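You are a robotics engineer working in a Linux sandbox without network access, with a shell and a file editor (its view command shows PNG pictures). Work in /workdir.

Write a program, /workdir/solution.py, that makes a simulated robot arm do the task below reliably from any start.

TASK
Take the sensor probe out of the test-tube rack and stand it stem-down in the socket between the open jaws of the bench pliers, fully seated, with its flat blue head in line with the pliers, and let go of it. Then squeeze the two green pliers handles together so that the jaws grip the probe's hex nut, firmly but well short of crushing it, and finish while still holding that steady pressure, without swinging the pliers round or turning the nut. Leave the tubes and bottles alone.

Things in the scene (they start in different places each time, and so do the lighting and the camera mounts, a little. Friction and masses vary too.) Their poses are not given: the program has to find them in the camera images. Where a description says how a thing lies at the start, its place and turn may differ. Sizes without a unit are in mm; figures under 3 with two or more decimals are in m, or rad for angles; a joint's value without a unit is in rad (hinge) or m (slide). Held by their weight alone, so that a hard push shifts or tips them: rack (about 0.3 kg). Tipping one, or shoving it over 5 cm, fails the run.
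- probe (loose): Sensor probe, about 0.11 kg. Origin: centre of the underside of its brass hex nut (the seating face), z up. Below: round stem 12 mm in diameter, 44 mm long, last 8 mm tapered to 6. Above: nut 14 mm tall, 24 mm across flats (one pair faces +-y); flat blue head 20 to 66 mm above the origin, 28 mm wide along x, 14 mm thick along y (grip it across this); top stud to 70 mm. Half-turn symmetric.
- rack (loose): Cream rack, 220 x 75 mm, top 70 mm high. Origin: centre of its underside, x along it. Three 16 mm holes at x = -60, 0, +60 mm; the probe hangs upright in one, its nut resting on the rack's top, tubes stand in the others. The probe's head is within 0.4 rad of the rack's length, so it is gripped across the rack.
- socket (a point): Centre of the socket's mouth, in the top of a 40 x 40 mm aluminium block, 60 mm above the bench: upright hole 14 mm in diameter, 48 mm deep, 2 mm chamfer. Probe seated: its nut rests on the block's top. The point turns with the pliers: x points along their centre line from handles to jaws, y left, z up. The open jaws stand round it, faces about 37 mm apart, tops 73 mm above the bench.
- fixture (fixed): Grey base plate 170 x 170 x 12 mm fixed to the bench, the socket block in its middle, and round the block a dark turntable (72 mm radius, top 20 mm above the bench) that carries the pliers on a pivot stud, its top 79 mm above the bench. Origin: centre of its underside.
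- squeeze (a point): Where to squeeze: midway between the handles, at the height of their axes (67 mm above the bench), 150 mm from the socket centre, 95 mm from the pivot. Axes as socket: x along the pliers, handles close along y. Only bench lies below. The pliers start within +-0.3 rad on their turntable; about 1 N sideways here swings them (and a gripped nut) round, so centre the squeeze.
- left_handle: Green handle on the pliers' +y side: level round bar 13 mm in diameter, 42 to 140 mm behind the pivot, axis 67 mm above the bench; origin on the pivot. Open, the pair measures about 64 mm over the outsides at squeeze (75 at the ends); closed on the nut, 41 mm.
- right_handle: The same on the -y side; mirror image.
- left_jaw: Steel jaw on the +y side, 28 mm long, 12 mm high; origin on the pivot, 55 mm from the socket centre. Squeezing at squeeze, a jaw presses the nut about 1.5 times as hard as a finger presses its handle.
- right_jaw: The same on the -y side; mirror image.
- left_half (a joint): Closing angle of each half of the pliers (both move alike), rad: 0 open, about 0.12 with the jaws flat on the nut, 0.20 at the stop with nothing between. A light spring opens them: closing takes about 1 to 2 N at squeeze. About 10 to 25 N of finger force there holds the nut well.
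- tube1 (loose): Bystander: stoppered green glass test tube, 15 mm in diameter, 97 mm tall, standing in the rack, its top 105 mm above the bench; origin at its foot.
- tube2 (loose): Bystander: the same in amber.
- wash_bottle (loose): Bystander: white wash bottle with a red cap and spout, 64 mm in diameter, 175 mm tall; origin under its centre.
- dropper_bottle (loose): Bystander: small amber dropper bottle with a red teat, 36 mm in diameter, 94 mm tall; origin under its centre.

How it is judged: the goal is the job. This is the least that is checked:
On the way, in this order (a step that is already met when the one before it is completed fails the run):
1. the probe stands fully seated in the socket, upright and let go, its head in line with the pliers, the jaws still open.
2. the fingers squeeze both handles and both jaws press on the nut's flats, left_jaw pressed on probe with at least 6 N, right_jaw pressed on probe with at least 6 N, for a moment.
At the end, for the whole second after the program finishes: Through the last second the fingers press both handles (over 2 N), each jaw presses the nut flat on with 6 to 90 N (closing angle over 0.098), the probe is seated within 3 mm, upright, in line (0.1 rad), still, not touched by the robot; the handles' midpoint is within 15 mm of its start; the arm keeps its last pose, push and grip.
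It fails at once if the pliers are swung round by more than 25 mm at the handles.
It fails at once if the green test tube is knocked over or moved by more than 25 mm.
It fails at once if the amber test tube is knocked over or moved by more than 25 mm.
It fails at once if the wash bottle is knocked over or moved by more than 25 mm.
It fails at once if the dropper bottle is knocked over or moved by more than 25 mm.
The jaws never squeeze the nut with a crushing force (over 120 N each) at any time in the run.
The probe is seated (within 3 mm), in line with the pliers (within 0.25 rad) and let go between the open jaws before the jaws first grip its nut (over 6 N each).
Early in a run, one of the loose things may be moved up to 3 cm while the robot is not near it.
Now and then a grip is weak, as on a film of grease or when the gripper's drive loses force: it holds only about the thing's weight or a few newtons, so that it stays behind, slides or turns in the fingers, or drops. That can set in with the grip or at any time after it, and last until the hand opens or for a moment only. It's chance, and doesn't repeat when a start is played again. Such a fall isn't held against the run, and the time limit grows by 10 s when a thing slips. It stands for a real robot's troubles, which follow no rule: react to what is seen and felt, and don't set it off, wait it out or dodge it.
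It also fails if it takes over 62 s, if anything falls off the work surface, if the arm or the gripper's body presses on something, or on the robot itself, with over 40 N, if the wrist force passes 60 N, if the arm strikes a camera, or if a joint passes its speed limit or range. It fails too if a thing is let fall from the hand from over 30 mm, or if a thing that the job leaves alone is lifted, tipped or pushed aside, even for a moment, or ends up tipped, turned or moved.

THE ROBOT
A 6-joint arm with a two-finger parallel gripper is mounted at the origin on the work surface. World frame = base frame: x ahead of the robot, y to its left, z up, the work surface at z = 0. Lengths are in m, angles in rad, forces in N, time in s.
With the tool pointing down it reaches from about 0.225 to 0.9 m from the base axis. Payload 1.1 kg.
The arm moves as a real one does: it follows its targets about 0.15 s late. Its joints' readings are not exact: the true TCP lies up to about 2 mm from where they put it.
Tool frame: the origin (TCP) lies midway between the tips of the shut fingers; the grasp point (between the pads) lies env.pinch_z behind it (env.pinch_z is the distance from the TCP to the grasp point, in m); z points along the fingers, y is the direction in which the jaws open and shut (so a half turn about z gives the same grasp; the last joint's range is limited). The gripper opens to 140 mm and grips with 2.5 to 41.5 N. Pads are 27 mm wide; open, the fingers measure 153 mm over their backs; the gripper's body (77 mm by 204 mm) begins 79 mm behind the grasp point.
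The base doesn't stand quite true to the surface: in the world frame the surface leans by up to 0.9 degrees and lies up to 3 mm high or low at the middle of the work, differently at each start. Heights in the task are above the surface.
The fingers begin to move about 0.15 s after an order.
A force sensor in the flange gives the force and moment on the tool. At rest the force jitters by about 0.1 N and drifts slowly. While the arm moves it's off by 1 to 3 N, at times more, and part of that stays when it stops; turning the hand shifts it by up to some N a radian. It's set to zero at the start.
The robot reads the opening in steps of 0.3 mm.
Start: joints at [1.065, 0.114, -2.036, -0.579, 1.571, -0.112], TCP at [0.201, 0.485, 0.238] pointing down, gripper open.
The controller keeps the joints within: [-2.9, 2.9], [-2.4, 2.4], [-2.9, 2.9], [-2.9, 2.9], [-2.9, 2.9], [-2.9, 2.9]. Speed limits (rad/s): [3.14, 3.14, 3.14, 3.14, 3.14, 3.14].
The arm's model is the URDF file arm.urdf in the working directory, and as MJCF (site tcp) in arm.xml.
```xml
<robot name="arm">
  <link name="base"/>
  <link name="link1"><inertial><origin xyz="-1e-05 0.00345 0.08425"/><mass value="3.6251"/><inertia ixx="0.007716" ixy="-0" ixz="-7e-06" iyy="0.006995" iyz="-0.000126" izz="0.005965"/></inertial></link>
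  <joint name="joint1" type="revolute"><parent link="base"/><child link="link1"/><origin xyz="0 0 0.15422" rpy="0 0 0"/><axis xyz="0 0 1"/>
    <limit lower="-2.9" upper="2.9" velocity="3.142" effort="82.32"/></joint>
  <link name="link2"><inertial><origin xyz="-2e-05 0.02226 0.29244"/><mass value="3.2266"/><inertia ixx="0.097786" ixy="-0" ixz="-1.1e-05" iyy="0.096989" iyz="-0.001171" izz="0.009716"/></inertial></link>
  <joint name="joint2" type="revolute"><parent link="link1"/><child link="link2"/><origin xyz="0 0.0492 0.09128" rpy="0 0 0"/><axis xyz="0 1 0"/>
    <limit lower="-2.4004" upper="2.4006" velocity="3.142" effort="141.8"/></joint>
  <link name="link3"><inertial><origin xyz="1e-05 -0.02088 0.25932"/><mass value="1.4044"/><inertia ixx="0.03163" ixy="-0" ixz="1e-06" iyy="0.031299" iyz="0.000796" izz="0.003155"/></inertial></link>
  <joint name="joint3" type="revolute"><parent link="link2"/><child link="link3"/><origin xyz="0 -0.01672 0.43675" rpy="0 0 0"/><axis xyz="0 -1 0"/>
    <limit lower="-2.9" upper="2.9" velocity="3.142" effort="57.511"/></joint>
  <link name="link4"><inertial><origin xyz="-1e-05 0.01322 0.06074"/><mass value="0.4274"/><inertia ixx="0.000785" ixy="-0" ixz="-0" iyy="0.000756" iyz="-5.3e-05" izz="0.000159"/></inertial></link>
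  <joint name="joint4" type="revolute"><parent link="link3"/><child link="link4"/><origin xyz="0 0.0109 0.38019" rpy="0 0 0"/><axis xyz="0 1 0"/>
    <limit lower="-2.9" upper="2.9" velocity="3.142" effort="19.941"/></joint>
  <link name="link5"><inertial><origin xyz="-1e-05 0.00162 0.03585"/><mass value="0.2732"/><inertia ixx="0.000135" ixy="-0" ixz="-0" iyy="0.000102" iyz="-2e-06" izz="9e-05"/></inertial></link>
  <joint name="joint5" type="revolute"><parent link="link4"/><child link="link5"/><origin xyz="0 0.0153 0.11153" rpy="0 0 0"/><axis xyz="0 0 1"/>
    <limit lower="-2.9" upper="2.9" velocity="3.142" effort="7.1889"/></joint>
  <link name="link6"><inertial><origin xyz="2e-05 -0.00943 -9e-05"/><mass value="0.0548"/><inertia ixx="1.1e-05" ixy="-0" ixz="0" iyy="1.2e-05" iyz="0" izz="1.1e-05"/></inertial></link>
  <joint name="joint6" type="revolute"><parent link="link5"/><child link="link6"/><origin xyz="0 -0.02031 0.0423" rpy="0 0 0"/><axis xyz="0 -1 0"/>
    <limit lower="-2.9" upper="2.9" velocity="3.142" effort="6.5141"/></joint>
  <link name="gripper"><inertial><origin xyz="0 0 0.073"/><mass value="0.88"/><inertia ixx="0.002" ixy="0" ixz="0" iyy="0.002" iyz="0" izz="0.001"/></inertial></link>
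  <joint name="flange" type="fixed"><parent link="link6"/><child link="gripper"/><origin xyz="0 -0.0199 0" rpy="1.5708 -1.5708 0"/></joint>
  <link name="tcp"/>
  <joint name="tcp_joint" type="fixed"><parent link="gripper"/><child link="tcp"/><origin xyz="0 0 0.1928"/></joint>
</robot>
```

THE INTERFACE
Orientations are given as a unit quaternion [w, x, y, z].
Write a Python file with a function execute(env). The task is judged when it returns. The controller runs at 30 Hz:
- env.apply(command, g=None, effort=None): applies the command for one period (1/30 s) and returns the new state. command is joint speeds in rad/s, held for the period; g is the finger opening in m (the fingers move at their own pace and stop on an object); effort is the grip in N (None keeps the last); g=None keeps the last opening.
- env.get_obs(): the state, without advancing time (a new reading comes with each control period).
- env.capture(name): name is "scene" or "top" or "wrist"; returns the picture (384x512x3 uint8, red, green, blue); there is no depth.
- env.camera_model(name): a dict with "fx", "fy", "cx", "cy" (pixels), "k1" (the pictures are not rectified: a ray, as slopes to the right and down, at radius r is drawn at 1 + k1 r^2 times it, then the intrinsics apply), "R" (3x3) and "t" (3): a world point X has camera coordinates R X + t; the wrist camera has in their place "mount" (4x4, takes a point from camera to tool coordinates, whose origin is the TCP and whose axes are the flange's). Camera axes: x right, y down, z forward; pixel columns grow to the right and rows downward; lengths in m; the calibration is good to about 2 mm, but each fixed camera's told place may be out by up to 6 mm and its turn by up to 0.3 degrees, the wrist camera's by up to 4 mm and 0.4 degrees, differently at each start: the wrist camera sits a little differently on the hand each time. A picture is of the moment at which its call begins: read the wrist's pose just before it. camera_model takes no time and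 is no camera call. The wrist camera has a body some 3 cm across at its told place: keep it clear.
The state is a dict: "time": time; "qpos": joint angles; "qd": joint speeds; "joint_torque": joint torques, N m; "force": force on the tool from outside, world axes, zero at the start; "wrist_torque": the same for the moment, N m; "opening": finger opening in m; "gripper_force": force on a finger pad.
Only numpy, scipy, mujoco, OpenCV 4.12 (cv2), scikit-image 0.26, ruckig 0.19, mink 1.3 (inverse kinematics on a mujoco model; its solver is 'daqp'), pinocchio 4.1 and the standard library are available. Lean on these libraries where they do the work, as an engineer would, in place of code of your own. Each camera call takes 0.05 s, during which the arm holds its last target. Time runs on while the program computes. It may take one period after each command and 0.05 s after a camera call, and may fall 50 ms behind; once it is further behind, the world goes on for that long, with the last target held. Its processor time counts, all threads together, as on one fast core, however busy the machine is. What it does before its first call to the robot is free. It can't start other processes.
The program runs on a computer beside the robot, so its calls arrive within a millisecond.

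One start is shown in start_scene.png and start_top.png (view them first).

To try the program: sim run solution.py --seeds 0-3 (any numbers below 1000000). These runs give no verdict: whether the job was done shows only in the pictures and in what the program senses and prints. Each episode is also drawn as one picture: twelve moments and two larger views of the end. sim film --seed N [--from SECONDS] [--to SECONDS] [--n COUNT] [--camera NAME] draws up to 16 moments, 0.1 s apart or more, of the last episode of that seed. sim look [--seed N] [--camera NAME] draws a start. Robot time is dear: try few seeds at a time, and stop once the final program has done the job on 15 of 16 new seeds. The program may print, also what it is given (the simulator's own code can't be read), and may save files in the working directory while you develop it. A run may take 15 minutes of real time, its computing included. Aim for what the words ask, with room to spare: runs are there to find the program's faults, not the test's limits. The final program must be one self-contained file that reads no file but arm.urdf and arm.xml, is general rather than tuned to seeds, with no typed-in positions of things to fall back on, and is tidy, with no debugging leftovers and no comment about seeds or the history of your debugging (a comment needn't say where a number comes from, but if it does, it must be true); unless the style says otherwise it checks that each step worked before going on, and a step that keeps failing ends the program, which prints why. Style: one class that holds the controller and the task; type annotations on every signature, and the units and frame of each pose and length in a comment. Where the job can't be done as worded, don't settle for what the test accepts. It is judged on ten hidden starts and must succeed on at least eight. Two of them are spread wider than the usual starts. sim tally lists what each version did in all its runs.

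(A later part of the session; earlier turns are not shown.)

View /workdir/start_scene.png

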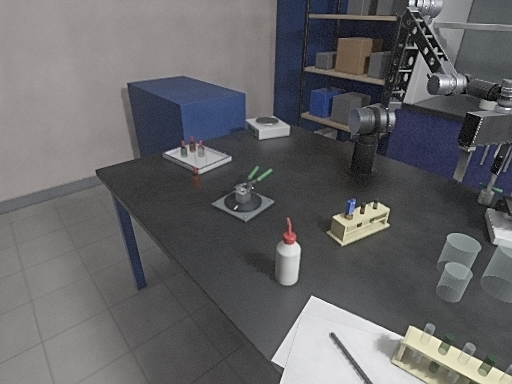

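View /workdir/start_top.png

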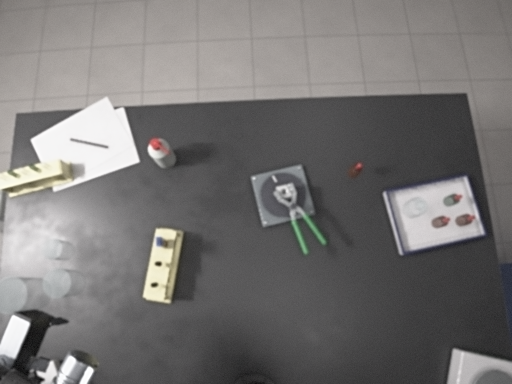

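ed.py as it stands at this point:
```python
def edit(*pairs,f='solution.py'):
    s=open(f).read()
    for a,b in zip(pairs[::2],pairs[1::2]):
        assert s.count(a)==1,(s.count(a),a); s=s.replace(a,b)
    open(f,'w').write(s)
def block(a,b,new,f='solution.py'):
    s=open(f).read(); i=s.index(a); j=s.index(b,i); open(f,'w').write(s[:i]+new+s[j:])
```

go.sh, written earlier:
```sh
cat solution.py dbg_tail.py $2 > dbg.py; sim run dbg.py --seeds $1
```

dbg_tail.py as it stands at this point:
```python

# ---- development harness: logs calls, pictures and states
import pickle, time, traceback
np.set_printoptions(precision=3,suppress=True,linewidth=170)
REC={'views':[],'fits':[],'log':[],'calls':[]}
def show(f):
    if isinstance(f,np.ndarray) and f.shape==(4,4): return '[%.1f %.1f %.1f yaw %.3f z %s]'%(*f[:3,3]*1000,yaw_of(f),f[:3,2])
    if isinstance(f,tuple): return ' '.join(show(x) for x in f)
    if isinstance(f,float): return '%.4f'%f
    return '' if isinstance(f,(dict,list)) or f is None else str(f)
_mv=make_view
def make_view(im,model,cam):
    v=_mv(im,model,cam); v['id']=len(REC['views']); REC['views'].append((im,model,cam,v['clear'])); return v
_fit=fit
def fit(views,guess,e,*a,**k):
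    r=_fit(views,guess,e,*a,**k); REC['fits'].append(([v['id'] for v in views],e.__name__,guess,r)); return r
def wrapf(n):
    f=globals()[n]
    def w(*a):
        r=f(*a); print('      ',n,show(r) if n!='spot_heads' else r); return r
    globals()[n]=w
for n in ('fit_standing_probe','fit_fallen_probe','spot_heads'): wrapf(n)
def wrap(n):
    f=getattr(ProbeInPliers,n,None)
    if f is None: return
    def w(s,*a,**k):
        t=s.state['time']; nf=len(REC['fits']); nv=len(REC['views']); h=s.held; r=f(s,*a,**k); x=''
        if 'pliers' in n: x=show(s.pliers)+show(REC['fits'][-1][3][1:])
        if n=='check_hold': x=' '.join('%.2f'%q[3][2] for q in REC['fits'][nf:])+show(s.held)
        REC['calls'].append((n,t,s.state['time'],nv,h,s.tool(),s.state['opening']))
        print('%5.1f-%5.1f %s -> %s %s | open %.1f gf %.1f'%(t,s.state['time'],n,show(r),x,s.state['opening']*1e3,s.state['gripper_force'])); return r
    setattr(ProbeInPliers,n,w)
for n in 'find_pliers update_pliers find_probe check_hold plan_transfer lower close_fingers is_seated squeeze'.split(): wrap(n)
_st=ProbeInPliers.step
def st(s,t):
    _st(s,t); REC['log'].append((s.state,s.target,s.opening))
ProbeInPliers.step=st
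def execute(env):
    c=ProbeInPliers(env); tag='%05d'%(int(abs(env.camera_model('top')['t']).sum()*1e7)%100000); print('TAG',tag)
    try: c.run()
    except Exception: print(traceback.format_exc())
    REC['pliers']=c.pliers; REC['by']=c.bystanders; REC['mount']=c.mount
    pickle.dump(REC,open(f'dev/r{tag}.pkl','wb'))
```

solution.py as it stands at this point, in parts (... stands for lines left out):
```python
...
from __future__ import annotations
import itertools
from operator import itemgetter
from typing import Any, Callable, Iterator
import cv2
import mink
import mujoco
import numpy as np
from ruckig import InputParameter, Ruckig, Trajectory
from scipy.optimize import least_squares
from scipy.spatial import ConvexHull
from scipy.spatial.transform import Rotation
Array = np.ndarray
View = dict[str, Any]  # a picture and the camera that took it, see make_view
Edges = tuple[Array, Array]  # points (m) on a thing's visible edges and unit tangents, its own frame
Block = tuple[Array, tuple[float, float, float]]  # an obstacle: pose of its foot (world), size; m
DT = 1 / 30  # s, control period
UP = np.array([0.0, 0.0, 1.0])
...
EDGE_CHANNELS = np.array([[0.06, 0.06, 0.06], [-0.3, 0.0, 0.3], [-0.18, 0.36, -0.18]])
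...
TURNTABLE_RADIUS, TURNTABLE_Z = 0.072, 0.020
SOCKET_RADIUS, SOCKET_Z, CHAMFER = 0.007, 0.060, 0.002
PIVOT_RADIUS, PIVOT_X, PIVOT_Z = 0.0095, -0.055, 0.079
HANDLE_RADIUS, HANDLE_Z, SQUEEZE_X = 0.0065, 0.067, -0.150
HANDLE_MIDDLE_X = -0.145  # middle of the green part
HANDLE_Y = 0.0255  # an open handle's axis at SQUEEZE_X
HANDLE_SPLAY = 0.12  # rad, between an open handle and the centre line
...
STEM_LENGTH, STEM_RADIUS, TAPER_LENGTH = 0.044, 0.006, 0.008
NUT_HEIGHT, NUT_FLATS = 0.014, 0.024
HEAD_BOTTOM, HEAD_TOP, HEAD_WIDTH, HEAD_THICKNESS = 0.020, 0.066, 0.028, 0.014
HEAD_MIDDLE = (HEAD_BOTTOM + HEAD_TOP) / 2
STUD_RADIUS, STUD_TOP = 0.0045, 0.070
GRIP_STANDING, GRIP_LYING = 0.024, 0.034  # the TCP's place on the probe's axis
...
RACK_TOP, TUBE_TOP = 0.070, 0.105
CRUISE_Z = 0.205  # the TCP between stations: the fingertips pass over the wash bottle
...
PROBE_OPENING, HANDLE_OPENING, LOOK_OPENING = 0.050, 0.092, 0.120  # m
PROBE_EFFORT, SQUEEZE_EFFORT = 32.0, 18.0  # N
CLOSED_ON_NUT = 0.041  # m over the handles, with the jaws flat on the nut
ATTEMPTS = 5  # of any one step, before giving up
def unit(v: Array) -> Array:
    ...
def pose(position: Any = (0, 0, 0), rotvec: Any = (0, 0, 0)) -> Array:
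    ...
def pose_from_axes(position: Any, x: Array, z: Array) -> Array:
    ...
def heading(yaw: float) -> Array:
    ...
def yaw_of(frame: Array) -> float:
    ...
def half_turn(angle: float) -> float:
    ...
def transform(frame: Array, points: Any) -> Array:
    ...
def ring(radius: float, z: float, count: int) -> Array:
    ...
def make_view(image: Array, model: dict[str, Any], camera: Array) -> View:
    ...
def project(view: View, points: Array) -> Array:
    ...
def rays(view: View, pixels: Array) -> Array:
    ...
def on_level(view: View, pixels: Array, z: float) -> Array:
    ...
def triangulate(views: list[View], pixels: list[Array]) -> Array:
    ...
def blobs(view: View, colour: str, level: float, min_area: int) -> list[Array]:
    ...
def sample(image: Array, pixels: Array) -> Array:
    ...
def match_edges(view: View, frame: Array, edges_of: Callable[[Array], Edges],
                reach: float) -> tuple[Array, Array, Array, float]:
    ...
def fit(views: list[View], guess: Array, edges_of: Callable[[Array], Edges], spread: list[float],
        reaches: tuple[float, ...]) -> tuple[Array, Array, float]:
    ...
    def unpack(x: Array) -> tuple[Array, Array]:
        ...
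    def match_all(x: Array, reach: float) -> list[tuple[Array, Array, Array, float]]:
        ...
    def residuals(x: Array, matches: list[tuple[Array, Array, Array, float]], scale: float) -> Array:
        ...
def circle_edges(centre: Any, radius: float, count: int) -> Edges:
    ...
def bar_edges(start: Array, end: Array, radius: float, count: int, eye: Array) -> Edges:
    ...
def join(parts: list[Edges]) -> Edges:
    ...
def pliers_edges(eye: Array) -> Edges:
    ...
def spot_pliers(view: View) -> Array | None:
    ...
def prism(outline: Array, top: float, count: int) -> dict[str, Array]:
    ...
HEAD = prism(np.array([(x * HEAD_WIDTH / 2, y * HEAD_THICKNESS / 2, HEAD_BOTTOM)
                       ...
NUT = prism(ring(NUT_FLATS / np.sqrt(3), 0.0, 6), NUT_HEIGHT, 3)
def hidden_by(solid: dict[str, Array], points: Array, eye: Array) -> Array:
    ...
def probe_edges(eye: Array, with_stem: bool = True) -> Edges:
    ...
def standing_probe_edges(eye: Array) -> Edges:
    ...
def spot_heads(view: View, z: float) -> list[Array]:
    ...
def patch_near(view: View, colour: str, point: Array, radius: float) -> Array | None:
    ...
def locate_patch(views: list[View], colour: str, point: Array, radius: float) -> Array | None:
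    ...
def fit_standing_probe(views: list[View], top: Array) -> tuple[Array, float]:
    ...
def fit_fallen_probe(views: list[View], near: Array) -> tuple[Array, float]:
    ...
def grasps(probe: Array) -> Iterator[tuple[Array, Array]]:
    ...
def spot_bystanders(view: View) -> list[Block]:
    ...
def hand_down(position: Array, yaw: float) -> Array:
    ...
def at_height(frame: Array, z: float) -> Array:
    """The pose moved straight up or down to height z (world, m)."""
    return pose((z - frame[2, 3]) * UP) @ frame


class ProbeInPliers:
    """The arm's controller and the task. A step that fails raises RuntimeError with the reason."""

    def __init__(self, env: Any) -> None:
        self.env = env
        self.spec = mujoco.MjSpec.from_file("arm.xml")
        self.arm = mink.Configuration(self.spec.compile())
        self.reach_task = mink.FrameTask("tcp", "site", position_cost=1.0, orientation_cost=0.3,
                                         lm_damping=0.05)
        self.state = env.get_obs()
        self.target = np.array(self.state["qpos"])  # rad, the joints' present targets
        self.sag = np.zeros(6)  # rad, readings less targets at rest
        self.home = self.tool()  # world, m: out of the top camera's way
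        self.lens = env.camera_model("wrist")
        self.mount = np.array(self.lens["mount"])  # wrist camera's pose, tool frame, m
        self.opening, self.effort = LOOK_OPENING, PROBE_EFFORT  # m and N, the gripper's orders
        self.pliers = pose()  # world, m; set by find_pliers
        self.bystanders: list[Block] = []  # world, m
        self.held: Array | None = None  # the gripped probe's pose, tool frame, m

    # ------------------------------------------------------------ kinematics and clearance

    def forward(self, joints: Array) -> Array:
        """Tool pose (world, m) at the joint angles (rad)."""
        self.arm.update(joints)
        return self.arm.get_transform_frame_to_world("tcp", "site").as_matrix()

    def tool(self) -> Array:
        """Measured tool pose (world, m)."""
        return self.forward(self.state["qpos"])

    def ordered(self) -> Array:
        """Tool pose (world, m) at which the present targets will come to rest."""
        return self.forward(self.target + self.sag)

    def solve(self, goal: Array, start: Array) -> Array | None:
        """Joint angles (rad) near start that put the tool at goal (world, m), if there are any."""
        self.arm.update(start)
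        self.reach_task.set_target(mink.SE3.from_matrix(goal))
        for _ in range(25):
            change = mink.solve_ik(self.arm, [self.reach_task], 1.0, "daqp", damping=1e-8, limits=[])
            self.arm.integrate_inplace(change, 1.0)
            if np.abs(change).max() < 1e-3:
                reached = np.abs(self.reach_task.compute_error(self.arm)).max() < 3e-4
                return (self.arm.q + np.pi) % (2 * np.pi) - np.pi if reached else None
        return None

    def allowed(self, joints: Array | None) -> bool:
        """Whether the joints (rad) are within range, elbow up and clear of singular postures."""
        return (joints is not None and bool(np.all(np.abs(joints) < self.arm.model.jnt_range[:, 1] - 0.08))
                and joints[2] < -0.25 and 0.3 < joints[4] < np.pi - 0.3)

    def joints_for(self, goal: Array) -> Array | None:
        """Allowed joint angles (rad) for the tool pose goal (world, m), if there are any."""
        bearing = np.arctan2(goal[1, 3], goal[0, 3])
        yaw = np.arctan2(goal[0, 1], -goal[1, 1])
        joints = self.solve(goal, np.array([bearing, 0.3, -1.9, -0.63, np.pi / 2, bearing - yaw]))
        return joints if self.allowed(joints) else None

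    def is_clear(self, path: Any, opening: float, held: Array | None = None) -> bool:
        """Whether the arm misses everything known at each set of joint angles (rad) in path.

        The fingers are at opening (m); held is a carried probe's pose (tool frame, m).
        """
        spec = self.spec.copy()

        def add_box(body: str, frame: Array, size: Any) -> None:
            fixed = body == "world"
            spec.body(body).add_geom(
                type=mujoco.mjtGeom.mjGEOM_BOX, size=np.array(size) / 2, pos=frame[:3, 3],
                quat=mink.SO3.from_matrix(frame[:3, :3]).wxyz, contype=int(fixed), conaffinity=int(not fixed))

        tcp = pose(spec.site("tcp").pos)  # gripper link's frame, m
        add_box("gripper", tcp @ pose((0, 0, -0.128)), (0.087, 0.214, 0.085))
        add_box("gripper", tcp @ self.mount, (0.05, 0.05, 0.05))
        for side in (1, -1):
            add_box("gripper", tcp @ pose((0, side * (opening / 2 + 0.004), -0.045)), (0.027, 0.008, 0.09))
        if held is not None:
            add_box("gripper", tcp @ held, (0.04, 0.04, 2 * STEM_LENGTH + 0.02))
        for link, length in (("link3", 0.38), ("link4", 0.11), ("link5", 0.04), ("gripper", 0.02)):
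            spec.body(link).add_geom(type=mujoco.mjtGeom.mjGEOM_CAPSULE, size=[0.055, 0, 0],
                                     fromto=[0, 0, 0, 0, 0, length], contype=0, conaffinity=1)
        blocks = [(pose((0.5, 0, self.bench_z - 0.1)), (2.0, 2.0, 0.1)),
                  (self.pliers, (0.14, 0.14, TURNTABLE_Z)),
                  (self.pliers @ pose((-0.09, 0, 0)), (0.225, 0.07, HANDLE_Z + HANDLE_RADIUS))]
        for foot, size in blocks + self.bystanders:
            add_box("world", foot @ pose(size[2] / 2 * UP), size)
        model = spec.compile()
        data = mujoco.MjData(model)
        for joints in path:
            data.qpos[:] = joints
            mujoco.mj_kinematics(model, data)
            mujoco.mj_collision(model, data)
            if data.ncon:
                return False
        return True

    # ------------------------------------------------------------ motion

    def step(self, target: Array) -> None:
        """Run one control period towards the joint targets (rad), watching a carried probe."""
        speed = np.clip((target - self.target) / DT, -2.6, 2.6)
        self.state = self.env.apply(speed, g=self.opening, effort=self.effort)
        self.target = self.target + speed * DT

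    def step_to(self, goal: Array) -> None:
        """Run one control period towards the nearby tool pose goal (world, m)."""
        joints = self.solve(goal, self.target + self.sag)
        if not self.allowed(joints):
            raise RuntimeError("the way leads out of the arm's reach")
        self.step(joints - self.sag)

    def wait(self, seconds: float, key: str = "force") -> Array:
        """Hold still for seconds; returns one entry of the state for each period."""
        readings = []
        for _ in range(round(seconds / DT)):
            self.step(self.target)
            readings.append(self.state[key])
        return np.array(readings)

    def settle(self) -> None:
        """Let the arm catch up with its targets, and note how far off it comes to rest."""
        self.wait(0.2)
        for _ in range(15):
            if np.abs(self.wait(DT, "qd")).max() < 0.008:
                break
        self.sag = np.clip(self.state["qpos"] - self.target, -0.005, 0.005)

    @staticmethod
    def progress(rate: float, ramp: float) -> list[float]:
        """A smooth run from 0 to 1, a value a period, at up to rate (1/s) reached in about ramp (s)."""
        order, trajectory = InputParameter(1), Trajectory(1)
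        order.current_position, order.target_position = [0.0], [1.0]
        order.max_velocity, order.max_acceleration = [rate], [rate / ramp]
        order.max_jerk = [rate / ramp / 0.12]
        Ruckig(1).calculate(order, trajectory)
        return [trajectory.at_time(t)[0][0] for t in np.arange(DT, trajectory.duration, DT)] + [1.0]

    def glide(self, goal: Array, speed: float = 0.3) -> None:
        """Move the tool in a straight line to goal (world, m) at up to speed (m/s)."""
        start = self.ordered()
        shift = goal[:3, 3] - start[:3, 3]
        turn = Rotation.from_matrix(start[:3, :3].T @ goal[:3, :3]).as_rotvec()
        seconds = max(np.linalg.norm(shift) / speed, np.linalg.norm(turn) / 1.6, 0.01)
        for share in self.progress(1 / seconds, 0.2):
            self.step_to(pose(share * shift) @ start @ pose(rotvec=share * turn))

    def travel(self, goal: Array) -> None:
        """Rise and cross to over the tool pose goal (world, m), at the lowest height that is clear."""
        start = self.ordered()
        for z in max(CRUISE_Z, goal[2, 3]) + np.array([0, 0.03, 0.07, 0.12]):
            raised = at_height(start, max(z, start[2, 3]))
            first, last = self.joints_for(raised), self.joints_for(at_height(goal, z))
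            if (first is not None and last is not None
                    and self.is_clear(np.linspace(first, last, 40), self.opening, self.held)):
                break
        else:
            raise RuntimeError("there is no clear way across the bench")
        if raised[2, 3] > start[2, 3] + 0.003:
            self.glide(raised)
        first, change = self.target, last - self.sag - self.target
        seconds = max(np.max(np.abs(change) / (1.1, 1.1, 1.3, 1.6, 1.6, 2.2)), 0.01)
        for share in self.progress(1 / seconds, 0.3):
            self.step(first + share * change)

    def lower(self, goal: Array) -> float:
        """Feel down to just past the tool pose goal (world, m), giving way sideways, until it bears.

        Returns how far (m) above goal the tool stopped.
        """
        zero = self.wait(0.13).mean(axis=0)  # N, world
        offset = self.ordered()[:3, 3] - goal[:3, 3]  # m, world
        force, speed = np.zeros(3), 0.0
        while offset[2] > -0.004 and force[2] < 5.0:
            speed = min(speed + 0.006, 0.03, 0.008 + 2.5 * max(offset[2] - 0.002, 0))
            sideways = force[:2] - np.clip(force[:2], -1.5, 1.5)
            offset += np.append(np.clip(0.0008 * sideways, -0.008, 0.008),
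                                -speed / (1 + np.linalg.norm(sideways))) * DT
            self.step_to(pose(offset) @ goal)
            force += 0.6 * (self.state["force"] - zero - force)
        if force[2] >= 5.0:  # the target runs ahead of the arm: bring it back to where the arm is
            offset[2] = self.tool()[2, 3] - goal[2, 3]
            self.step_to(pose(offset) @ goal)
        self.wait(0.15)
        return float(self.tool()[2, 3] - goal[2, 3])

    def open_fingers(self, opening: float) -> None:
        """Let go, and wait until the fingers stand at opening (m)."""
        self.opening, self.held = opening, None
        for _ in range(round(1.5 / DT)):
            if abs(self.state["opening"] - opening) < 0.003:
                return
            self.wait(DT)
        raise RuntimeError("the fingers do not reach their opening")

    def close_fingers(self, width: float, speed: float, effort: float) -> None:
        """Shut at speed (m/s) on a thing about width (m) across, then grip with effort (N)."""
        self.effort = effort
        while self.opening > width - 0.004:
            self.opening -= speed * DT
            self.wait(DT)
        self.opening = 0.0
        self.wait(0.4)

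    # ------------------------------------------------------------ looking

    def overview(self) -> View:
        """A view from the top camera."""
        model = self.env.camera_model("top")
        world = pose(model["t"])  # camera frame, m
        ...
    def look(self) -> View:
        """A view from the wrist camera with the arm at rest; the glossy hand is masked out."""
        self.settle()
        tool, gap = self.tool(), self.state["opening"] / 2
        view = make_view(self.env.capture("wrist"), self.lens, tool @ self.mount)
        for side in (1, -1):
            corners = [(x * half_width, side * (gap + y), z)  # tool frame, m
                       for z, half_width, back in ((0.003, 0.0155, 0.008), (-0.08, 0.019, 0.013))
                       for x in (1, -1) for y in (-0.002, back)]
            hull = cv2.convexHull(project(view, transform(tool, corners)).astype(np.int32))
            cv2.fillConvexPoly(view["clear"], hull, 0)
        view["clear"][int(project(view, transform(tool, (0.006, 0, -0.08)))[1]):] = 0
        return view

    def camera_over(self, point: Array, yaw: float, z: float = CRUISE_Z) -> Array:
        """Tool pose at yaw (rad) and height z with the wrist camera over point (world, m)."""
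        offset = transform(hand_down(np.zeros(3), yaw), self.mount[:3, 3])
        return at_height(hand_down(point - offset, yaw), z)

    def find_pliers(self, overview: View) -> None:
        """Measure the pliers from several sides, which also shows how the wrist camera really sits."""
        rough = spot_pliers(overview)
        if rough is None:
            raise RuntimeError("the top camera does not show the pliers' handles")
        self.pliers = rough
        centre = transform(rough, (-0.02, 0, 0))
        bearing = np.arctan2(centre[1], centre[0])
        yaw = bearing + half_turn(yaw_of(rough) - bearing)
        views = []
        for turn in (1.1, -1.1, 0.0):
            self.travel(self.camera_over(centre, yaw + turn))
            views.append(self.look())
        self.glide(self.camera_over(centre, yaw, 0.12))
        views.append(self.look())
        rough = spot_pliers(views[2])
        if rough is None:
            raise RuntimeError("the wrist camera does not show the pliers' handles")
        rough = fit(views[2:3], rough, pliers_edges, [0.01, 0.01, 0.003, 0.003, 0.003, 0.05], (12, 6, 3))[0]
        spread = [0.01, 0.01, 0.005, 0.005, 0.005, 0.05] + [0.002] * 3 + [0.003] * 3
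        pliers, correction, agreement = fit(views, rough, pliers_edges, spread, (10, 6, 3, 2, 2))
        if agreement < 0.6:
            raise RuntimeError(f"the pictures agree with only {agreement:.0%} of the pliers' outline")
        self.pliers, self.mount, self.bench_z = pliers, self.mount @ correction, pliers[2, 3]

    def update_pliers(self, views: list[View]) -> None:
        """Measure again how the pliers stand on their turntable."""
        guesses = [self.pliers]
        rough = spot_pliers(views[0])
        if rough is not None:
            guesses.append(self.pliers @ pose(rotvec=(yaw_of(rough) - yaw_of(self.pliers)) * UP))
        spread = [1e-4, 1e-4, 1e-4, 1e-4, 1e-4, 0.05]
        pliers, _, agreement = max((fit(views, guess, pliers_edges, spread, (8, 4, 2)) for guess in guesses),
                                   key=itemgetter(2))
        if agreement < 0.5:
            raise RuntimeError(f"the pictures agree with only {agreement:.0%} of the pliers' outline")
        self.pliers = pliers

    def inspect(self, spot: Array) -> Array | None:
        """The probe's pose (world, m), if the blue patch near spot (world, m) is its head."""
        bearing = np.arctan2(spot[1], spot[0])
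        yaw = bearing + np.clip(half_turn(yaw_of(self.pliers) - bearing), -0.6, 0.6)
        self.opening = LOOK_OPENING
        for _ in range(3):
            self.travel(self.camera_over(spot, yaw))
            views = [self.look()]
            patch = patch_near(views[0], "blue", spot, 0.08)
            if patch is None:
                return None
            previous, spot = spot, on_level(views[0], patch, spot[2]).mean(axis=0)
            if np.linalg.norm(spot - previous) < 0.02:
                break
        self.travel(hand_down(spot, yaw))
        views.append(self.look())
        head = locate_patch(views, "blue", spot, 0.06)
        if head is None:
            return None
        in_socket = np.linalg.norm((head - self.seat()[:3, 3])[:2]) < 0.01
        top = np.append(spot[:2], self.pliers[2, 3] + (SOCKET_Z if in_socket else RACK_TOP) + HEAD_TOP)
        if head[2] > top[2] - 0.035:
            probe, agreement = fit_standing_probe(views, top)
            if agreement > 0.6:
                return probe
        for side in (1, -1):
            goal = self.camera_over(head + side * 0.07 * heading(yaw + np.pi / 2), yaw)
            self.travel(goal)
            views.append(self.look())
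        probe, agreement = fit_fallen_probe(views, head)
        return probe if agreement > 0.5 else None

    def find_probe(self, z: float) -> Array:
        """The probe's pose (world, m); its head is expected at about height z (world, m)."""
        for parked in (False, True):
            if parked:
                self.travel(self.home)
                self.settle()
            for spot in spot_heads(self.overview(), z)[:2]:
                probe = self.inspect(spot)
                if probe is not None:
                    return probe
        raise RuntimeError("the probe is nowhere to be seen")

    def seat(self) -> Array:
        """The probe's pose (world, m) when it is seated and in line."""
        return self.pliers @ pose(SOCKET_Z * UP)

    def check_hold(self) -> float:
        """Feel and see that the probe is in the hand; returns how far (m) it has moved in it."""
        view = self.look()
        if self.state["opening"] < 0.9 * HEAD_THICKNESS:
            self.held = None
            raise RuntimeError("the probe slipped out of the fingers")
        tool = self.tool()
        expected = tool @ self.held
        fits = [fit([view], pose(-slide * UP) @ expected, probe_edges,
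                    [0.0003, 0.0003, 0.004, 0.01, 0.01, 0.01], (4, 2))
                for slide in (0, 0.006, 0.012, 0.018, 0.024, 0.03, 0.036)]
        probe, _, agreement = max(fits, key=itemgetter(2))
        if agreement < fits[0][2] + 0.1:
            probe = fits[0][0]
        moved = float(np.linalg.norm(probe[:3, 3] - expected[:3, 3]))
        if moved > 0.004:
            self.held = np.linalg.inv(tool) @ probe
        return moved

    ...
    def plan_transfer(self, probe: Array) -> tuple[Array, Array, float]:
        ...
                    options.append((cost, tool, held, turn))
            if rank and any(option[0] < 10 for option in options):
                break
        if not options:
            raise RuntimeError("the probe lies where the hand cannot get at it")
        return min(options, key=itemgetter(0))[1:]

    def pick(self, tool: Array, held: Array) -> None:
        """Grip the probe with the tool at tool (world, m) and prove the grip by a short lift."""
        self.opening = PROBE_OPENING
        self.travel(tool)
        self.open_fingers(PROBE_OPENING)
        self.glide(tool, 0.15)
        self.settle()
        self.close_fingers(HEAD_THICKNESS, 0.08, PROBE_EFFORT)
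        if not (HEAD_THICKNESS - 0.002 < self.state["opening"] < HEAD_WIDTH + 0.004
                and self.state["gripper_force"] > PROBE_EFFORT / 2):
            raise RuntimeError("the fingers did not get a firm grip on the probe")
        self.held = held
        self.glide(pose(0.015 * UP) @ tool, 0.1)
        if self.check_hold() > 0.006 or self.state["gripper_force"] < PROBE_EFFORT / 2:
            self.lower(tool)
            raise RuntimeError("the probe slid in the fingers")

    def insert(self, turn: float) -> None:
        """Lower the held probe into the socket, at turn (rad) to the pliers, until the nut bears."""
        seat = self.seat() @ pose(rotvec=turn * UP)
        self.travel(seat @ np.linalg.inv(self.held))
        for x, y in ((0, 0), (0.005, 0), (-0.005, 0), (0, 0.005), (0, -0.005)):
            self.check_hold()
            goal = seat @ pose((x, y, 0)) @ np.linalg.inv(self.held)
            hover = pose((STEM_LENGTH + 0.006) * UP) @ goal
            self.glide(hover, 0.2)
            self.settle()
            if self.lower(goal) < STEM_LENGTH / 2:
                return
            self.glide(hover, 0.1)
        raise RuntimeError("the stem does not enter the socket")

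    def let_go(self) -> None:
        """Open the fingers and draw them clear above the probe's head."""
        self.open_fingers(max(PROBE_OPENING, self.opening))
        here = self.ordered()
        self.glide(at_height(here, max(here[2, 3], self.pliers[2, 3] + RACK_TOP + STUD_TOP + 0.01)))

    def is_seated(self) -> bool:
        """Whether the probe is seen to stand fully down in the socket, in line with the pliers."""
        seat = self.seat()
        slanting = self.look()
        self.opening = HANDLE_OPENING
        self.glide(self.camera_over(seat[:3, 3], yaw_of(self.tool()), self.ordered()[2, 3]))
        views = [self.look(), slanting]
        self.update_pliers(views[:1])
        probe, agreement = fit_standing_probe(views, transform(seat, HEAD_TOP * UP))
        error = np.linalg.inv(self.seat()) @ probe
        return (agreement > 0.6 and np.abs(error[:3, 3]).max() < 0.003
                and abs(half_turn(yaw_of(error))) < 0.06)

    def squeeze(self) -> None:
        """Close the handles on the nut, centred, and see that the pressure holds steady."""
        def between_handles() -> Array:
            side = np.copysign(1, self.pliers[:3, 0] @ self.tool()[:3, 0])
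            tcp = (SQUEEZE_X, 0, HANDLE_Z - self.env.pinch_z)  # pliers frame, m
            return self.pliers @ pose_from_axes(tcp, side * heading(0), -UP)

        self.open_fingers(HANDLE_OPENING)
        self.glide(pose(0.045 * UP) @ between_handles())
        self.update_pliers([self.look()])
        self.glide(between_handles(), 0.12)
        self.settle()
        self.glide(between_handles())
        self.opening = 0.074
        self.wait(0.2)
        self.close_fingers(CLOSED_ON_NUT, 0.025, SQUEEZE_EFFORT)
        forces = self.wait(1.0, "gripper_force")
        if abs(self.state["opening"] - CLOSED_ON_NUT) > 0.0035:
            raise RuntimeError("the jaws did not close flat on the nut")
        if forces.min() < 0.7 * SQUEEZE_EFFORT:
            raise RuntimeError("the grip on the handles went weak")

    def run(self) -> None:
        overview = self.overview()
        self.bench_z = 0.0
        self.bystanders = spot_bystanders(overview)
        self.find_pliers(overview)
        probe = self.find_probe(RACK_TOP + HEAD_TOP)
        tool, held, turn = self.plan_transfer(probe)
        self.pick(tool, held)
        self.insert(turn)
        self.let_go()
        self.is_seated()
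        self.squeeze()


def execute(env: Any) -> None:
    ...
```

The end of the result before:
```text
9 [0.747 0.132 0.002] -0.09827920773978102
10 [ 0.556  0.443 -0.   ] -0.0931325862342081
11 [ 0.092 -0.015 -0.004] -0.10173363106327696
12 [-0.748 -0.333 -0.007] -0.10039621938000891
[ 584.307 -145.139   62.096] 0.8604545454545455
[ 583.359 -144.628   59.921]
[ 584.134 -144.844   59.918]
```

```bash
cd /workdir; python - <<'E'
from ed import *
block('    def run(self)','def execute','''    def seat_probe(self) -> None:
        """Find the probe wherever it is, stand it in the socket, let go, and see that it is seated."""
        probe = self.find_probe()
        if not self.is_seated(probe):
            tool, held, turn = self.plan_transfer(probe)
            self.pick(tool, held)
            if self.in_socket(probe):
                goal = self.seat() @ pose(rotvec=turn * UP) @ np.linalg.inv(held)
                self.glide(at_height(goal, self.ordered()[2, 3]))
                self.settle()
                self.lower(goal)
            else:
                self.insert(turn)
            self.last_seen = transform(self.seat(), HEAD_TOP * UP)
            self.let_go()
            self.check_seated()

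    def keep_trying(self, step: Callable[[], None]) -> None:
        """Do a step until it works, letting go and backing off after each failure."""
        for _ in range(ATTEMPTS):
            try:
                return step()
            except RuntimeError as reason:
                print(f"{self.state['time']:.1f} s, {step.__name__}: {reason}")
            if self.held is not None:
                raise RuntimeError("there is nowhere to put down the probe in the hand")
            self.let_go()
        raise RuntimeError(f"{step.__name__} failed {ATTEMPTS} times")

    def run(self) -> None:
        """Do the whole job; it ends with the handles still squeezed."""
        try:
            for step in (self.find_pliers, self.seat_probe, self.squeeze):
                self.keep_trying(step)
        except RuntimeError as reason:
            print(f"Stopped: {reason}.")
        else:
            print(f"Done: holding the handles {self.state['opening'] * 1000:.1f} mm across "
                  f"with {self.state['gripper_force']:.1f} N.")


''')
block('    def let_go','    def squeeze','''    def let_go(self) -> None:
        """Open the fingers and draw them up clear of a standing probe."""
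        self.open_fingers(HANDLE_OPENING if self.state["opening"] > HEAD_WIDTH + 0.006 else PROBE_OPENING)
        here = self.ordered()
        self.glide(at_height(here, max(here[2, 3], CLEAR_Z)))

    def in_socket(self, probe: Array) -> bool:
        """Whether the probe at this pose (world, m) stands with its stem in the socket."""
        error = np.linalg.inv(self.seat()) @ probe
        return error[2, 2] > 0.98 and np.linalg.norm(error[:2, 3]) < 0.004 and error[2, 3] < STEM_LENGTH / 2

    def is_seated(self, probe: Array) -> bool:
        """Whether the probe at this pose (world, m) is right down in the socket, in line with the pliers."""
        error = np.linalg.inv(self.seat()) @ probe
        return self.in_socket(probe) and error[2, 3] < 0.007 and abs(half_turn(yaw_of(error))) < 0.06

    def face_pliers(self, point: Array) -> None:
        """Bring the upright hand over point (world, m), in line with the pliers and clear of the probe."""
        bearing = np.arctan2(point[1], point[0])
        goal = at_height(hand_down(point, bearing + half_turn(yaw_of(self.pliers) - bearing)), CLEAR_Z)
        change = np.linalg.inv(self.ordered()) @ goal
        if np.linalg.norm(change[:2, 3]) > 0.16 or np.diag(change).min() < 0.9:
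            self.travel(goal)
        self.glide(goal)

    def check_seated(self) -> None:
        """See from two sides that the released probe is seated."""
        seat, views = self.seat(), []
        self.opening = HANDLE_OPENING
        self.face_pliers(seat[:3, 3])
        views.append(self.look())
        self.glide(self.camera_over(seat[:3, 3], yaw_of(self.tool()), CLEAR_Z))
        views.insert(0, self.look())
        self.update_pliers(views[0])
        probe, agreement = fit_standing_probe(views, transform(seat, HEAD_TOP * UP))
        if agreement < 0.55 or not self.is_seated(probe):
            raise RuntimeError("the probe is not seated in line with the pliers")

''')
block('        self.open_fingers(HANDLE_OPENING)\n        self.glide(pose(0.045','        forces = self.wait','''        self.open_fingers(HANDLE_OPENING)
        self.face_pliers(between_handles()[:3, 3])
        self.glide(pose(0.045 * UP) @ between_handles())
        self.update_pliers(self.look())
        goal = between_handles()
        self.glide(goal, 0.12, guarded=True)
        self.opening = 2 * (HANDLE_Y + HANDLE_RADIUS) + 0.010
        self.trim(goal)
        self.effort = SQUEEZE_EFFORT
        start = self.opening
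        for share in np.linspace(0, 1, 40):  # the hand follows the handles, which swing back as they close
            self.opening = start + share * (CLOSED_ON_NUT - 0.004 - start)
            self.step_to(pose(-0.0024 * share**2 * self.pliers[:3, 0]) @ goal)
        self.opening = 0.0
        self.wait(0.4)
''')
block('    def close_fingers','    # ------------------------------------------------------------ looking','''    def grip_probe(self) -> bool:
        """Shut the fingers gently, then grip; returns whether they hold something firmly."""
        self.effort = PROBE_EFFORT
        while self.opening > HEAD_THICKNESS - 0.004:
            self.opening -= 0.08 * DT
            self.wait(DT)
        self.opening = 0.0
        self.wait(0.4)
        return self.state["gripper_force"] > PROBE_EFFORT / 2

''')
block('    def pick(self','    def insert','''    def pick(self, tool: Array, held: Array) -> None:
        """Grip the probe and prove the grip by a short lift; tool (world) and held (tool frame) in m."""
        self.opening = PROBE_OPENING
        self.travel(tool)
        self.open_fingers(PROBE_OPENING)
        self.glide(tool, 0.15, guarded=True)
        self.trim(tool)
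        if not self.grip_probe():
            self.open_fingers(PROBE_OPENING)
            if not self.grip_probe():
                raise RuntimeError("the fingers did not get a firm grip on the probe")
        if not HEAD_THICKNESS - 0.002 < self.state["opening"] < HEAD_WIDTH + 0.004:
            raise RuntimeError("the fingers missed the probe's head")
        self.held = held
        self.glide(pose(0.015 * UP) @ tool, 0.1)
        if self.check_hold(self.look()) > 0.006 or self.state["gripper_force"] < PROBE_EFFORT / 2:
            self.lower(tool)
            self.held = None
            raise RuntimeError("the grip on the probe is slipping")

''')
block('    def find_probe','    def seat(self','''    def probe_spots(self) -> Iterator[Array]:
        """Places (world, m) where the probe's head may be; each source is tried only when needed."""
        if self.last_seen is not None:
            yield self.last_seen
        yield from spot_heads(self.overview(), self.head_z)[:1]
        self.opening = LOOK_OPENING
        self.travel(self.camera_over(self.pliers[:3, 3], np.arctan2(self.pliers[1, 3], self.pliers[0, 3]), 0.3))
        yield from spot_heads(self.look(), self.head_z)[:1]
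        self.travel(self.home)
        self.settle()
        yield from spot_heads(self.overview(), self.head_z)[:2]

    def find_probe(self) -> Array:
        """The probe's pose (world, m)."""
        self.update_bystanders(self.overview())
        for spot in self.probe_spots():
            probe = self.inspect(spot)
            self.last_seen = None if probe is None else transform(probe, HEAD_TOP * UP)
            if probe is not None:
                return probe
        raise RuntimeError("the probe is nowhere to be seen")

    def update_bystanders(self, view: View) -> None:
        """Follow those bystanders that the top view still shows, in case one has been moved."""
        for foot, size in spot_bystanders(view):
            for index, (old_foot, old_size) in enumerate(self.bystanders):
                if size == old_size and np.linalg.norm(foot[:3, 3] - old_foot[:3, 3]) < 0.05:
                    self.bystanders[index] = foot, size

''')
block('    def glide','    def travel','''    def glide(self, goal: Array, speed: float = 0.3, guarded: bool = False) -> None:
        """Move the tool straight to goal (world, m) at up to speed (m/s); if guarded, stop at a knock."""
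        start, zero = self.ordered(), self.state["force"]
        shift = goal[:3, 3] - start[:3, 3]
        turn = Rotation.from_matrix(start[:3, :3].T @ goal[:3, :3]).as_rotvec()
        seconds = max(np.linalg.norm(shift) / speed, np.linalg.norm(turn) / 1.6, 0.01)
        for share in self.progress(1 / seconds, 0.2):
            self.step_to(pose(share * shift) @ start @ pose(rotvec=share * turn))
            if guarded and self.state["force"][2] - zero[2] > 8.0:
                self.step_to(pose(0.005 * UP) @ self.tool())
                raise RuntimeError("the hand met something on its way down")

    def trim(self, goal: Array) -> None:
        """Come to rest and take out what is left of the error to the tool pose goal (world, m)."""
        self.settle()
        self.step_to(goal)

''')
edit('''        self.wait(0.2)
        for _ in range(15):
            if np.abs(self.wait(DT, "qd")).max() < 0.008:
                break
        self.sag = np.clip(self.state["qpos"] - self.target, -0.005, 0.005)''',
'''        readings = self.wait(0.27, "qpos")
        while np.ptp(readings[-4:], axis=0).max() > 0.0008 and len(readings) < 24:
            readings = np.vstack([readings, self.wait(DT, "qpos")])
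        self.sag = np.clip(readings[-3:].mean(axis=0) - self.target, -0.005, 0.005)''',
'(rad), watching a carried probe.','(rad).',
'''def find_pliers(self, overview: View)''','def find_pliers(self)',
'''        rough = spot_pliers(overview)
''','''        if self.state["time"] > 1.0:
            self.travel(self.home)
            self.settle()
        overview = self.overview()
        self.bystanders = spot_bystanders(overview)
        self.opening = LOOK_OPENING
        rough = spot_pliers(overview)
''',
'self.pliers, self.mount, self.bench_z = pliers, self.mount @ correction, pliers[2, 3]','self.pliers, self.mount = pliers, self.mount @ correction',
'(pose((0.5, 0, self.bench_z - 0.1)), (2.0, 2.0, 0.1))','(pose((0, 0, self.bench_z - 0.1)), (3.0, 3.0, 0.1))',
'''        self.bystanders: list''','''        self.bench_z = 0.0  # world, m: the bench's height near the probe
        self.head_z = RACK_TOP + HEAD_TOP  # world, m: the height at which to expect the probe's head
        self.last_seen: Array | None = None  # world, m: the head's place, while it should still be there
        self.bystanders: list''',
'def update_pliers(self, views: list[View])','def update_pliers(self, view: View)',
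'spot_pliers(views[0])','spot_pliers(view)',
'max((fit(views, guess, pliers_edges','max((fit([view], guess, pliers_edges',
'def check_hold(self)','def check_hold(self, view: View)',
'''        view = self.look()
        if self.state["opening"] < 0.9''','''        if self.state["opening"] < 0.9''',
'''        probe, agreement = fit_fallen_probe(views, head)
        return probe if agreement > 0.5 else None''','''        probe, agreement = fit_fallen_probe(views, head)
        if agreement < 0.5:
            return None
        underside = transform(probe, NUT["points"])[:, 2].min()
        if underside < 0.01:
            self.bench_z = underside
        return probe''',
'''            if agreement > 0.6:
                return probe''','''            if agreement > 0.55:
                return probe''',
'''        seat = self.seat() @ pose(rotvec=turn * UP)
        self.travel(seat @ np.linalg.inv(self.held))
''','''        self.last_seen, self.head_z = None, 0.03
        self.travel(self.seat() @ pose(rotvec=turn * UP) @ np.linalg.inv(self.held))
''','''            self.check_hold()
            goal = seat @ pose((x, y, 0)) @''','''            self.check_hold(self.look())
            goal = self.seat() @ pose((x, y, 0), turn * UP) @''',
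'''            self.settle()
            if self.lower(goal)''','''            self.trim(hover)
            if self.lower(goal)''')
edit('close_fingers is_seated','grip_probe check_seated',f='dbg_tail.py')
E
cat > drop.py <<'E'

# deliberately open the hand once during the carry
_tr=ProbeInPliers.travel; _st2=ProbeInPliers.step; DR={'done':False}
def st2(s,t):
    if s.held is not None and not DR['done']:
        p=s.tool()[:3,3]; DR.setdefault('p0',p); DR.setdefault('f',np.random.default_rng(int(p[0]*1e7)).uniform(.02,.45))
        if np.linalg.norm((p-DR['p0'])[:2])>DR['f']*np.linalg.norm((s.pliers[:3,3]-DR['p0'])[:2]):
            DR['n']=DR.get('n',0)+1; s.opening=.017
            if DR['n']>7: DR['done']=True; s.opening=0.; print('DROPPED',s.state['time'],DR['f'])
    _st2(s,t)
ProbeInPliers.step=st2
E
bash go.sh 1-6
```

```text
seed 1: ran (21.9 s, 0.05 s of it while the program computed)
  peaks (forces smoothed over 0.04 s; joint_speed as a share of its limit): {'wrist_N': 6.37, 'joint_speed': 0.7}
  printed:
    TAG 05404
      0.0-  6.7 find_pliers ->  [609.0 -142.7 -1.4 yaw 0.161 z [0.015 0.    1.   ]][2.6 0.7 -0.2 yaw 0.001 z [ 0.004 -0.004  1.   ]] 0.8081 | open 120.0 gf 0.0
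           spot_heads [array([0.508, 0.358, 0.136]), array([0.275, 0.714, 0.136])]
           fit_standing_probe [513.7 350.8 70.1 yaw 0.054 z [0.001 0.    1.   ]] 0.8853
      6.7- 10.1 find_probe -> [513.7 350.8 70.1 yaw 0.054 z [0.001 0.    1.   ]]  | open 120.0 gf 0.0
     10.1- 10.1 plan_transfer -> [513.7 350.8 94.1 yaw 0.054 z [-0.001 -0.    -1.   ]] [0.0 -0.0 24.0 yaw -0.000 z [-0.  0. -1.]] 0  | open 120.0 gf 0.0
     12.1- 13.0 grip_probe -> True  | open 13.8 gf 32.0
     13.8- 13.8 check_hold -> 0.0003 0.45 0.28 0.29 0.19 0.07 0.12 0.13[0.0 -0.0 24.0 yaw -0.000 z [-0.  0. -1.]] | open 13.8 gf 32.0
     16.1- 16.1 check_hold -> 0.0012 0.65 0.34 0.39 0.32 0.30 0.27 0.29[0.0 -0.0 24.0 yaw -0.000 z [-0.  0. -1.]] | open 13.8 gf 32.0
     17.1- 20.2 lower -> 0.0003  | open 13.8 gf 32.0
    Traceback (most recent call last):
      File "/workdir/dbg.py", line 1054, in execute
        try: c.run()
             ~~~~~^^
      File "/workdir/dbg.py", line 1004, in run
        self.keep_trying(step)
        ~~~~~~~~~~~~~~~~^^^^^^
      File "/workdir/dbg.py", line 992, in keep_trying
        return step()
      File "/workdir/dbg.py", line 985, in seat_probe
        self.let_go()
        ~~~~~~~~~~~^^
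      File "/workdir/dbg.py", line 909, in let_go
        self.glide(at_height(here, max(here[2, 3], CLEAR_Z)))
                                                   ^^^^^^^
    NameError: name 'CLEAR_Z' is not defined
seed 2: ran (21.22 s)
  peaks (forces smoothed over 0.04 s; joint_speed as a share of its limit): {'wrist_N': 10.57, 'joint_speed': 0.7}
  printed:
    TAG 22987
      0.0-  6.7 find_pliers ->  [576.1 -132.1 -5.6 yaw -0.190 z [ 0.001 -0.009  1.   ]][-0.2 -0.8 -0.3 yaw -0.000 z [-0.001 -0.002  1.   ]] 0.9320 | open 120.0 gf 0.0
           spot_heads [array([0.616, 0.319, 0.136])]
           fit_standing_probe [609.3 318.8 68.9 yaw 3.125 z [ 0. -0.  1.]] 0.8305
      6.7-  9.9 find_probe -> [609.3 318.8 68.9 yaw 3.125 z [ 0. -0.  1.]]  | open 120.0 gf 0.0
      9.9-  9.9 plan_transfer -> [609.3 318.8 92.9 yaw -0.017 z [-0.  0. -1.]] [0.0 -0.0 24.0 yaw -3.142 z [-0. -0. -1.]] 3.1416  | open 120.0 gf 0.0
     11.8- 12.8 grip_probe -> True  | open 13.8 gf 31.9
     13.6- 13.6 check_hold -> 0.0022 0.69 0.27 0.24 0.17 0.23 0.15 0.27[0.0 -0.0 24.0 yaw -3.142 z [-0. -0. -1.]] | open 13.8 gf 31.9
     15.7- 15.7 check_hold -> 0.0025 0.57 0.38 0.36 0.30 0.40 0.36 0.32[0.0 -0.0 24.0 yaw -3.142 z [-0. -0. -1.]] | open 13.8 gf 31.9
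     16.8- 19.5 lower -> -0.0008  | open 13.8 gf 31.9
    Traceback (most recent call last):
      File "/workdir/dbg.py", line 1054, in execute
        try: c.run()
             ~~~~~^^
      File "/workdir/dbg.py", line 1004, in run
        self.keep_trying(step)
        ~~~~~~~~~~~~~~~~^^^^^^
      File "/workdir/dbg.py", line 992, in keep_trying
        return step()
      File "/workdir/dbg.py", line 985, in seat_probe
        self.let_go()
        ~~~~~~~~~~~^^
      File "/workdir/dbg.py", line 909, in let_go
        self.glide(at_height(here, max(here[2, 3], CLEAR_Z)))
                                                   ^^^^^^^
    NameError: name 'CLEAR_Z' is not defined
seed 3: ran (22.35 s)
  peaks (forces smoothed over 0.04 s; joint_speed as a share of its limit): {'wrist_N': 10.65, 'joint_speed': 0.7}
  printed:
    TAG 66485
      0.0-  6.7 find_pliers ->  [615.5 -193.6 -2.9 yaw -0.196 z [-0.001 -0.001  1.   ]][0.1 1.5 0.2 yaw 0.001 z [ 0.003 -0.001  1.   ]] 0.8969 | open 120.0 gf 0.0
           spot_heads [array([0.461, 0.353, 0.136])]
           fit_standing_probe [460.0 356.7 65.7 yaw 0.025 z [-0.  0.  1.]] 0.9102
      6.7- 10.2 find_probe -> [460.0 356.7 65.7 yaw 0.025 z [-0.  0.  1.]]  | open 120.0 gf 0.0
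     10.2- 10.2 plan_transfer -> [460.0 356.7 89.7 yaw 0.025 z [ 0. -0. -1.]] [-0.0 0.0 24.0 yaw 0.000 z [ 0.  0. -1.]] 0  | open 120.0 gf 0.0
     12.2- 13.1 grip_probe -> True  | open 13.8 gf 32.0
     13.9- 13.9 check_hold -> 0.0005 0.73 0.32 0.37 0.30 0.17 0.12 0.12[-0.0 0.0 24.0 yaw 0.000 z [ 0.  0. -1.]] | open 13.8 gf 32.0
     16.2- 16.2 check_hold -> 0.0007 0.79 0.52 0.61 0.21 0.37 0.31 0.30[-0.0 0.0 24.0 yaw 0.000 z [ 0.  0. -1.]] | open 13.8 gf 32.0
     17.3- 20.6 lower -> -0.0020  | open 13.8 gf 32.0
    Traceback (most recent call last):
      File "/workdir/dbg.py", line 1054, in execute
        try: c.run()
             ~~~~~^^
      File "/workdir/dbg.py", line 1004, in run
        self.keep_trying(step)
        ~~~~~~~~~~~~~~~~^^^^^^
      File "/workdir/dbg.py", line 992, in keep_trying
        return step()
      File "/workdir/dbg.py", line 985, in seat_probe
        self.let_go()
        ~~~~~~~~~~~^^
      File "/workdir/dbg.py", line 909, in let_go
        self.glide(at_height(here, max(here[2, 3], CLEAR_Z)))
                                                   ^^^^^^^
    NameError: name 'CLEAR_Z' is not defined
seed 4: ran (21.12 s)
  peaks (forces smoothed over 0.04 s; joint_speed as a share of its limit): {'wrist_N': 6.37, 'joint_speed': 0.7}
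  printed:
    TAG 07954
      0.0-  6.7 find_pliers ->  [647.6 -172.0 -3.3 yaw -0.188 z [0.011 0.001 1.   ]][0.8 2.5 0.7 yaw 0.000 z [ 0.001 -0.003  1.   ]] 0.9109 | open 120.0 gf 0.0
           spot_heads [array([0.64 , 0.3  , 0.136])]
           fit_standing_probe [645.2 303.1 65.8 yaw 3.077 z [ 0. -0.  1.]] 0.8620
      6.7-  9.9 find_probe -> [645.2 303.1 65.8 yaw 3.077 z [ 0. -0.  1.]]  | open 120.0 gf 0.0
      9.9-  9.9 plan_transfer -> [645.2 303.1 89.8 yaw -0.064 z [-0.  0. -1.]] [0.0 0.0 24.0 yaw 3.142 z [-0. -0. -1.]] 3.1416  | open 120.0 gf 0.0
     11.9- 12.8 grip_probe -> True  | open 13.8 gf 32.0
     13.6- 13.6 check_hold -> 0.0016 0.45 0.35 0.29 0.22 0.04 0.04 0.14[0.0 0.0 24.0 yaw 3.142 z [-0. -0. -1.]] | open 13.8 gf 32.0
     15.7- 15.7 check_hold -> 0.0003 0.48 0.48 0.32 0.36 0.32 0.24 0.23[0.0 0.0 24.0 yaw 3.142 z [-0. -0. -1.]] | open 13.8 gf 32.0
     16.8- 19.4 lower -> 0.0001  | open 13.8 gf 32.0
    Traceback (most recent call last):
      File "/workdir/dbg.py", line 1054, in execute
        try: c.run()
             ~~~~~^^
      File "/workdir/dbg.py", line 1004, in run
        self.keep_trying(step)
        ~~~~~~~~~~~~~~~~^^^^^^
      File "/workdir/dbg.py", line 992, in keep_trying
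        return step()
      File "/workdir/dbg.py", line 985, in seat_probe
        self.let_go()
        ~~~~~~~~~~~^^
      File "/workdir/dbg.py", line 909, in let_go
        self.glide(at_height(here, max(here[2, 3], CLEAR_Z)))
                                                   ^^^^^^^
    NameError: name 'CLEAR_Z' is not defined
seed 5: ran (20.92 s)
  peaks (forces smoothed over 0.04 s; joint_speed as a share of its limit): {'wrist_N': 6.78, 'joint_speed': 0.7}
  printed:
    TAG 56409
      0.0-  6.3 find_pliers ->  [599.8 13.0 -4.0 yaw -0.400 z [ 0.009 -0.007  1.   ]][-0.5 4.4 0.8 yaw -0.000 z [-0.    -0.001  1.   ]] 0.8627 | open 120.0 gf 0.0
           spot_heads [array([0.529, 0.2  , 0.136])]
           fit_standing_probe [530.0 201.6 67.4 yaw 2.526 z [-0. -0.  1.]] 0.8235
      6.3-  9.1 find_probe -> [530.0 201.6 67.4 yaw 2.526 z [-0. -0.  1.]]  | open 120.0 gf 0.0
      9.1-  9.1 plan_transfer -> [530.0 201.6 91.4 yaw -0.615 z [ 0.  0. -1.]] [-0.0 0.0 24.0 yaw -3.142 z [-0. -0. -1.]] 3.1416  | open 120.0 gf 0.0
     11.2- 12.1 grip_probe -> True  | open 13.8 gf 32.0
     12.9- 12.9 check_hold -> 0.0020 0.56 0.33 0.34 0.29 0.10 0.12 0.17[-0.0 0.0 24.0 yaw -3.142 z [-0. -0. -1.]] | open 13.8 gf 32.0
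     14.7- 14.7 check_hold -> 0.0017 0.54 0.30 0.34 0.33 0.35 0.24 0.25[-0.0 0.0 24.0 yaw -3.142 z [-0. -0. -1.]] | open 13.8 gf 32.0
     15.8- 19.2 lower -> -0.0015  | open 13.8 gf 32.0
    Traceback (most recent call last):
      File "/workdir/dbg.py", line 1054, in execute
        try: c.run()
             ~~~~~^^
      File "/workdir/dbg.py", line 1004, in run
        self.keep_trying(step)
        ~~~~~~~~~~~~~~~~^^^^^^
      File "/workdir/dbg.py", line 992, in keep_trying
        return step()
      File "/workdir/dbg.py", line 985, in seat_probe
        self.let_go()
        ~~~~~~~~~~~^^
      File "/workdir/dbg.py", line 909, in let_go
        self.glide(at_height(here, max(here[2, 3], CLEAR_Z)))
                                                   ^^^^^^^
    NameError: name 'CLEAR_Z' is not defined
seed 6: ran (21.12 s)
  peaks (forces smoothed over 0.04 s; joint_speed as a share of its limit): {'wrist_N': 6.33, 'joint_speed': 0.7}
  printed:
    TAG 32300
      0.0-  6.5 find_pliers ->  [630.8 -16.7 1.3 yaw 0.216 z [ 0.011 -0.004  1.   ]][-0.9 1.4 0.5 yaw 0.001 z [ 0.003 -0.003  1.   ]] 0.9313 | open 120.0 gf 0.0
           spot_heads [array([0.533, 0.381, 0.136])]
           fit_standing_probe [539.6 378.6 73.8 yaw 3.001 z [ 0. -0.  1.]] 0.8323
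      6.5-  9.7 find_probe -> [539.6 378.6 73.8 yaw 3.001 z [ 0. -0.  1.]]  | open 120.0 gf 0.0
      9.7-  9.7 plan_transfer -> [539.6 378.6 97.8 yaw -0.141 z [-0.  0. -1.]] [-0.0 0.0 24.0 yaw -3.142 z [-0. -0. -1.]] 3.1416  | open 120.0 gf 0.0
     11.7- 12.7 grip_probe -> True  | open 13.8 gf 32.0
     13.4- 13.4 check_hold -> 0.0016 0.64 0.40 0.41 0.12 0.08 0.13 0.20[-0.0 0.0 24.0 yaw -3.142 z [-0. -0. -1.]] | open 13.8 gf 32.0
     15.5- 15.5 check_hold -> 0.0026 0.43 0.45 0.38 0.21 0.21 0.25 0.22[-0.0 0.0 24.0 yaw -3.142 z [-0. -0. -1.]] | open 13.8 gf 32.0
     16.6- 19.4 lower -> 0.0003  | open 13.8 gf 32.0
    Traceback (most recent call last):
      File "/workdir/dbg.py", line 1054, in execute
        try: c.run()
             ~~~~~^^
      File "/workdir/dbg.py", line 1004, in run
        self.keep_trying(step)
        ~~~~~~~~~~~~~~~~^^^^^^
      File "/workdir/dbg.py", line 992, in keep_trying
        return step()
      File "/workdir/dbg.py", line 985, in seat_probe
        self.let_go()
        ~~~~~~~~~~~^^
      File "/workdir/dbg.py", line 909, in let_go
        self.glide(at_height(here, max(here[2, 3], CLEAR_Z)))
                                                   ^^^^^^^
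    NameError: name 'CLEAR_Z' is not defined
seed 1 drawn, picture: /workdir/pics/film_11_1.png
seed 2 drawn, picture: /workdir/pics/film_11_2.png
seed 3 drawn, picture: /workdir/pics/film_11_3.png
seed 4 drawn, picture: /workdir/pics/film_11_4.png
seed 5 drawn, picture: /workdir/pics/film_11_5.png
seed 6 drawn, picture: /workdir/pics/film_11_6.png
6 run
```

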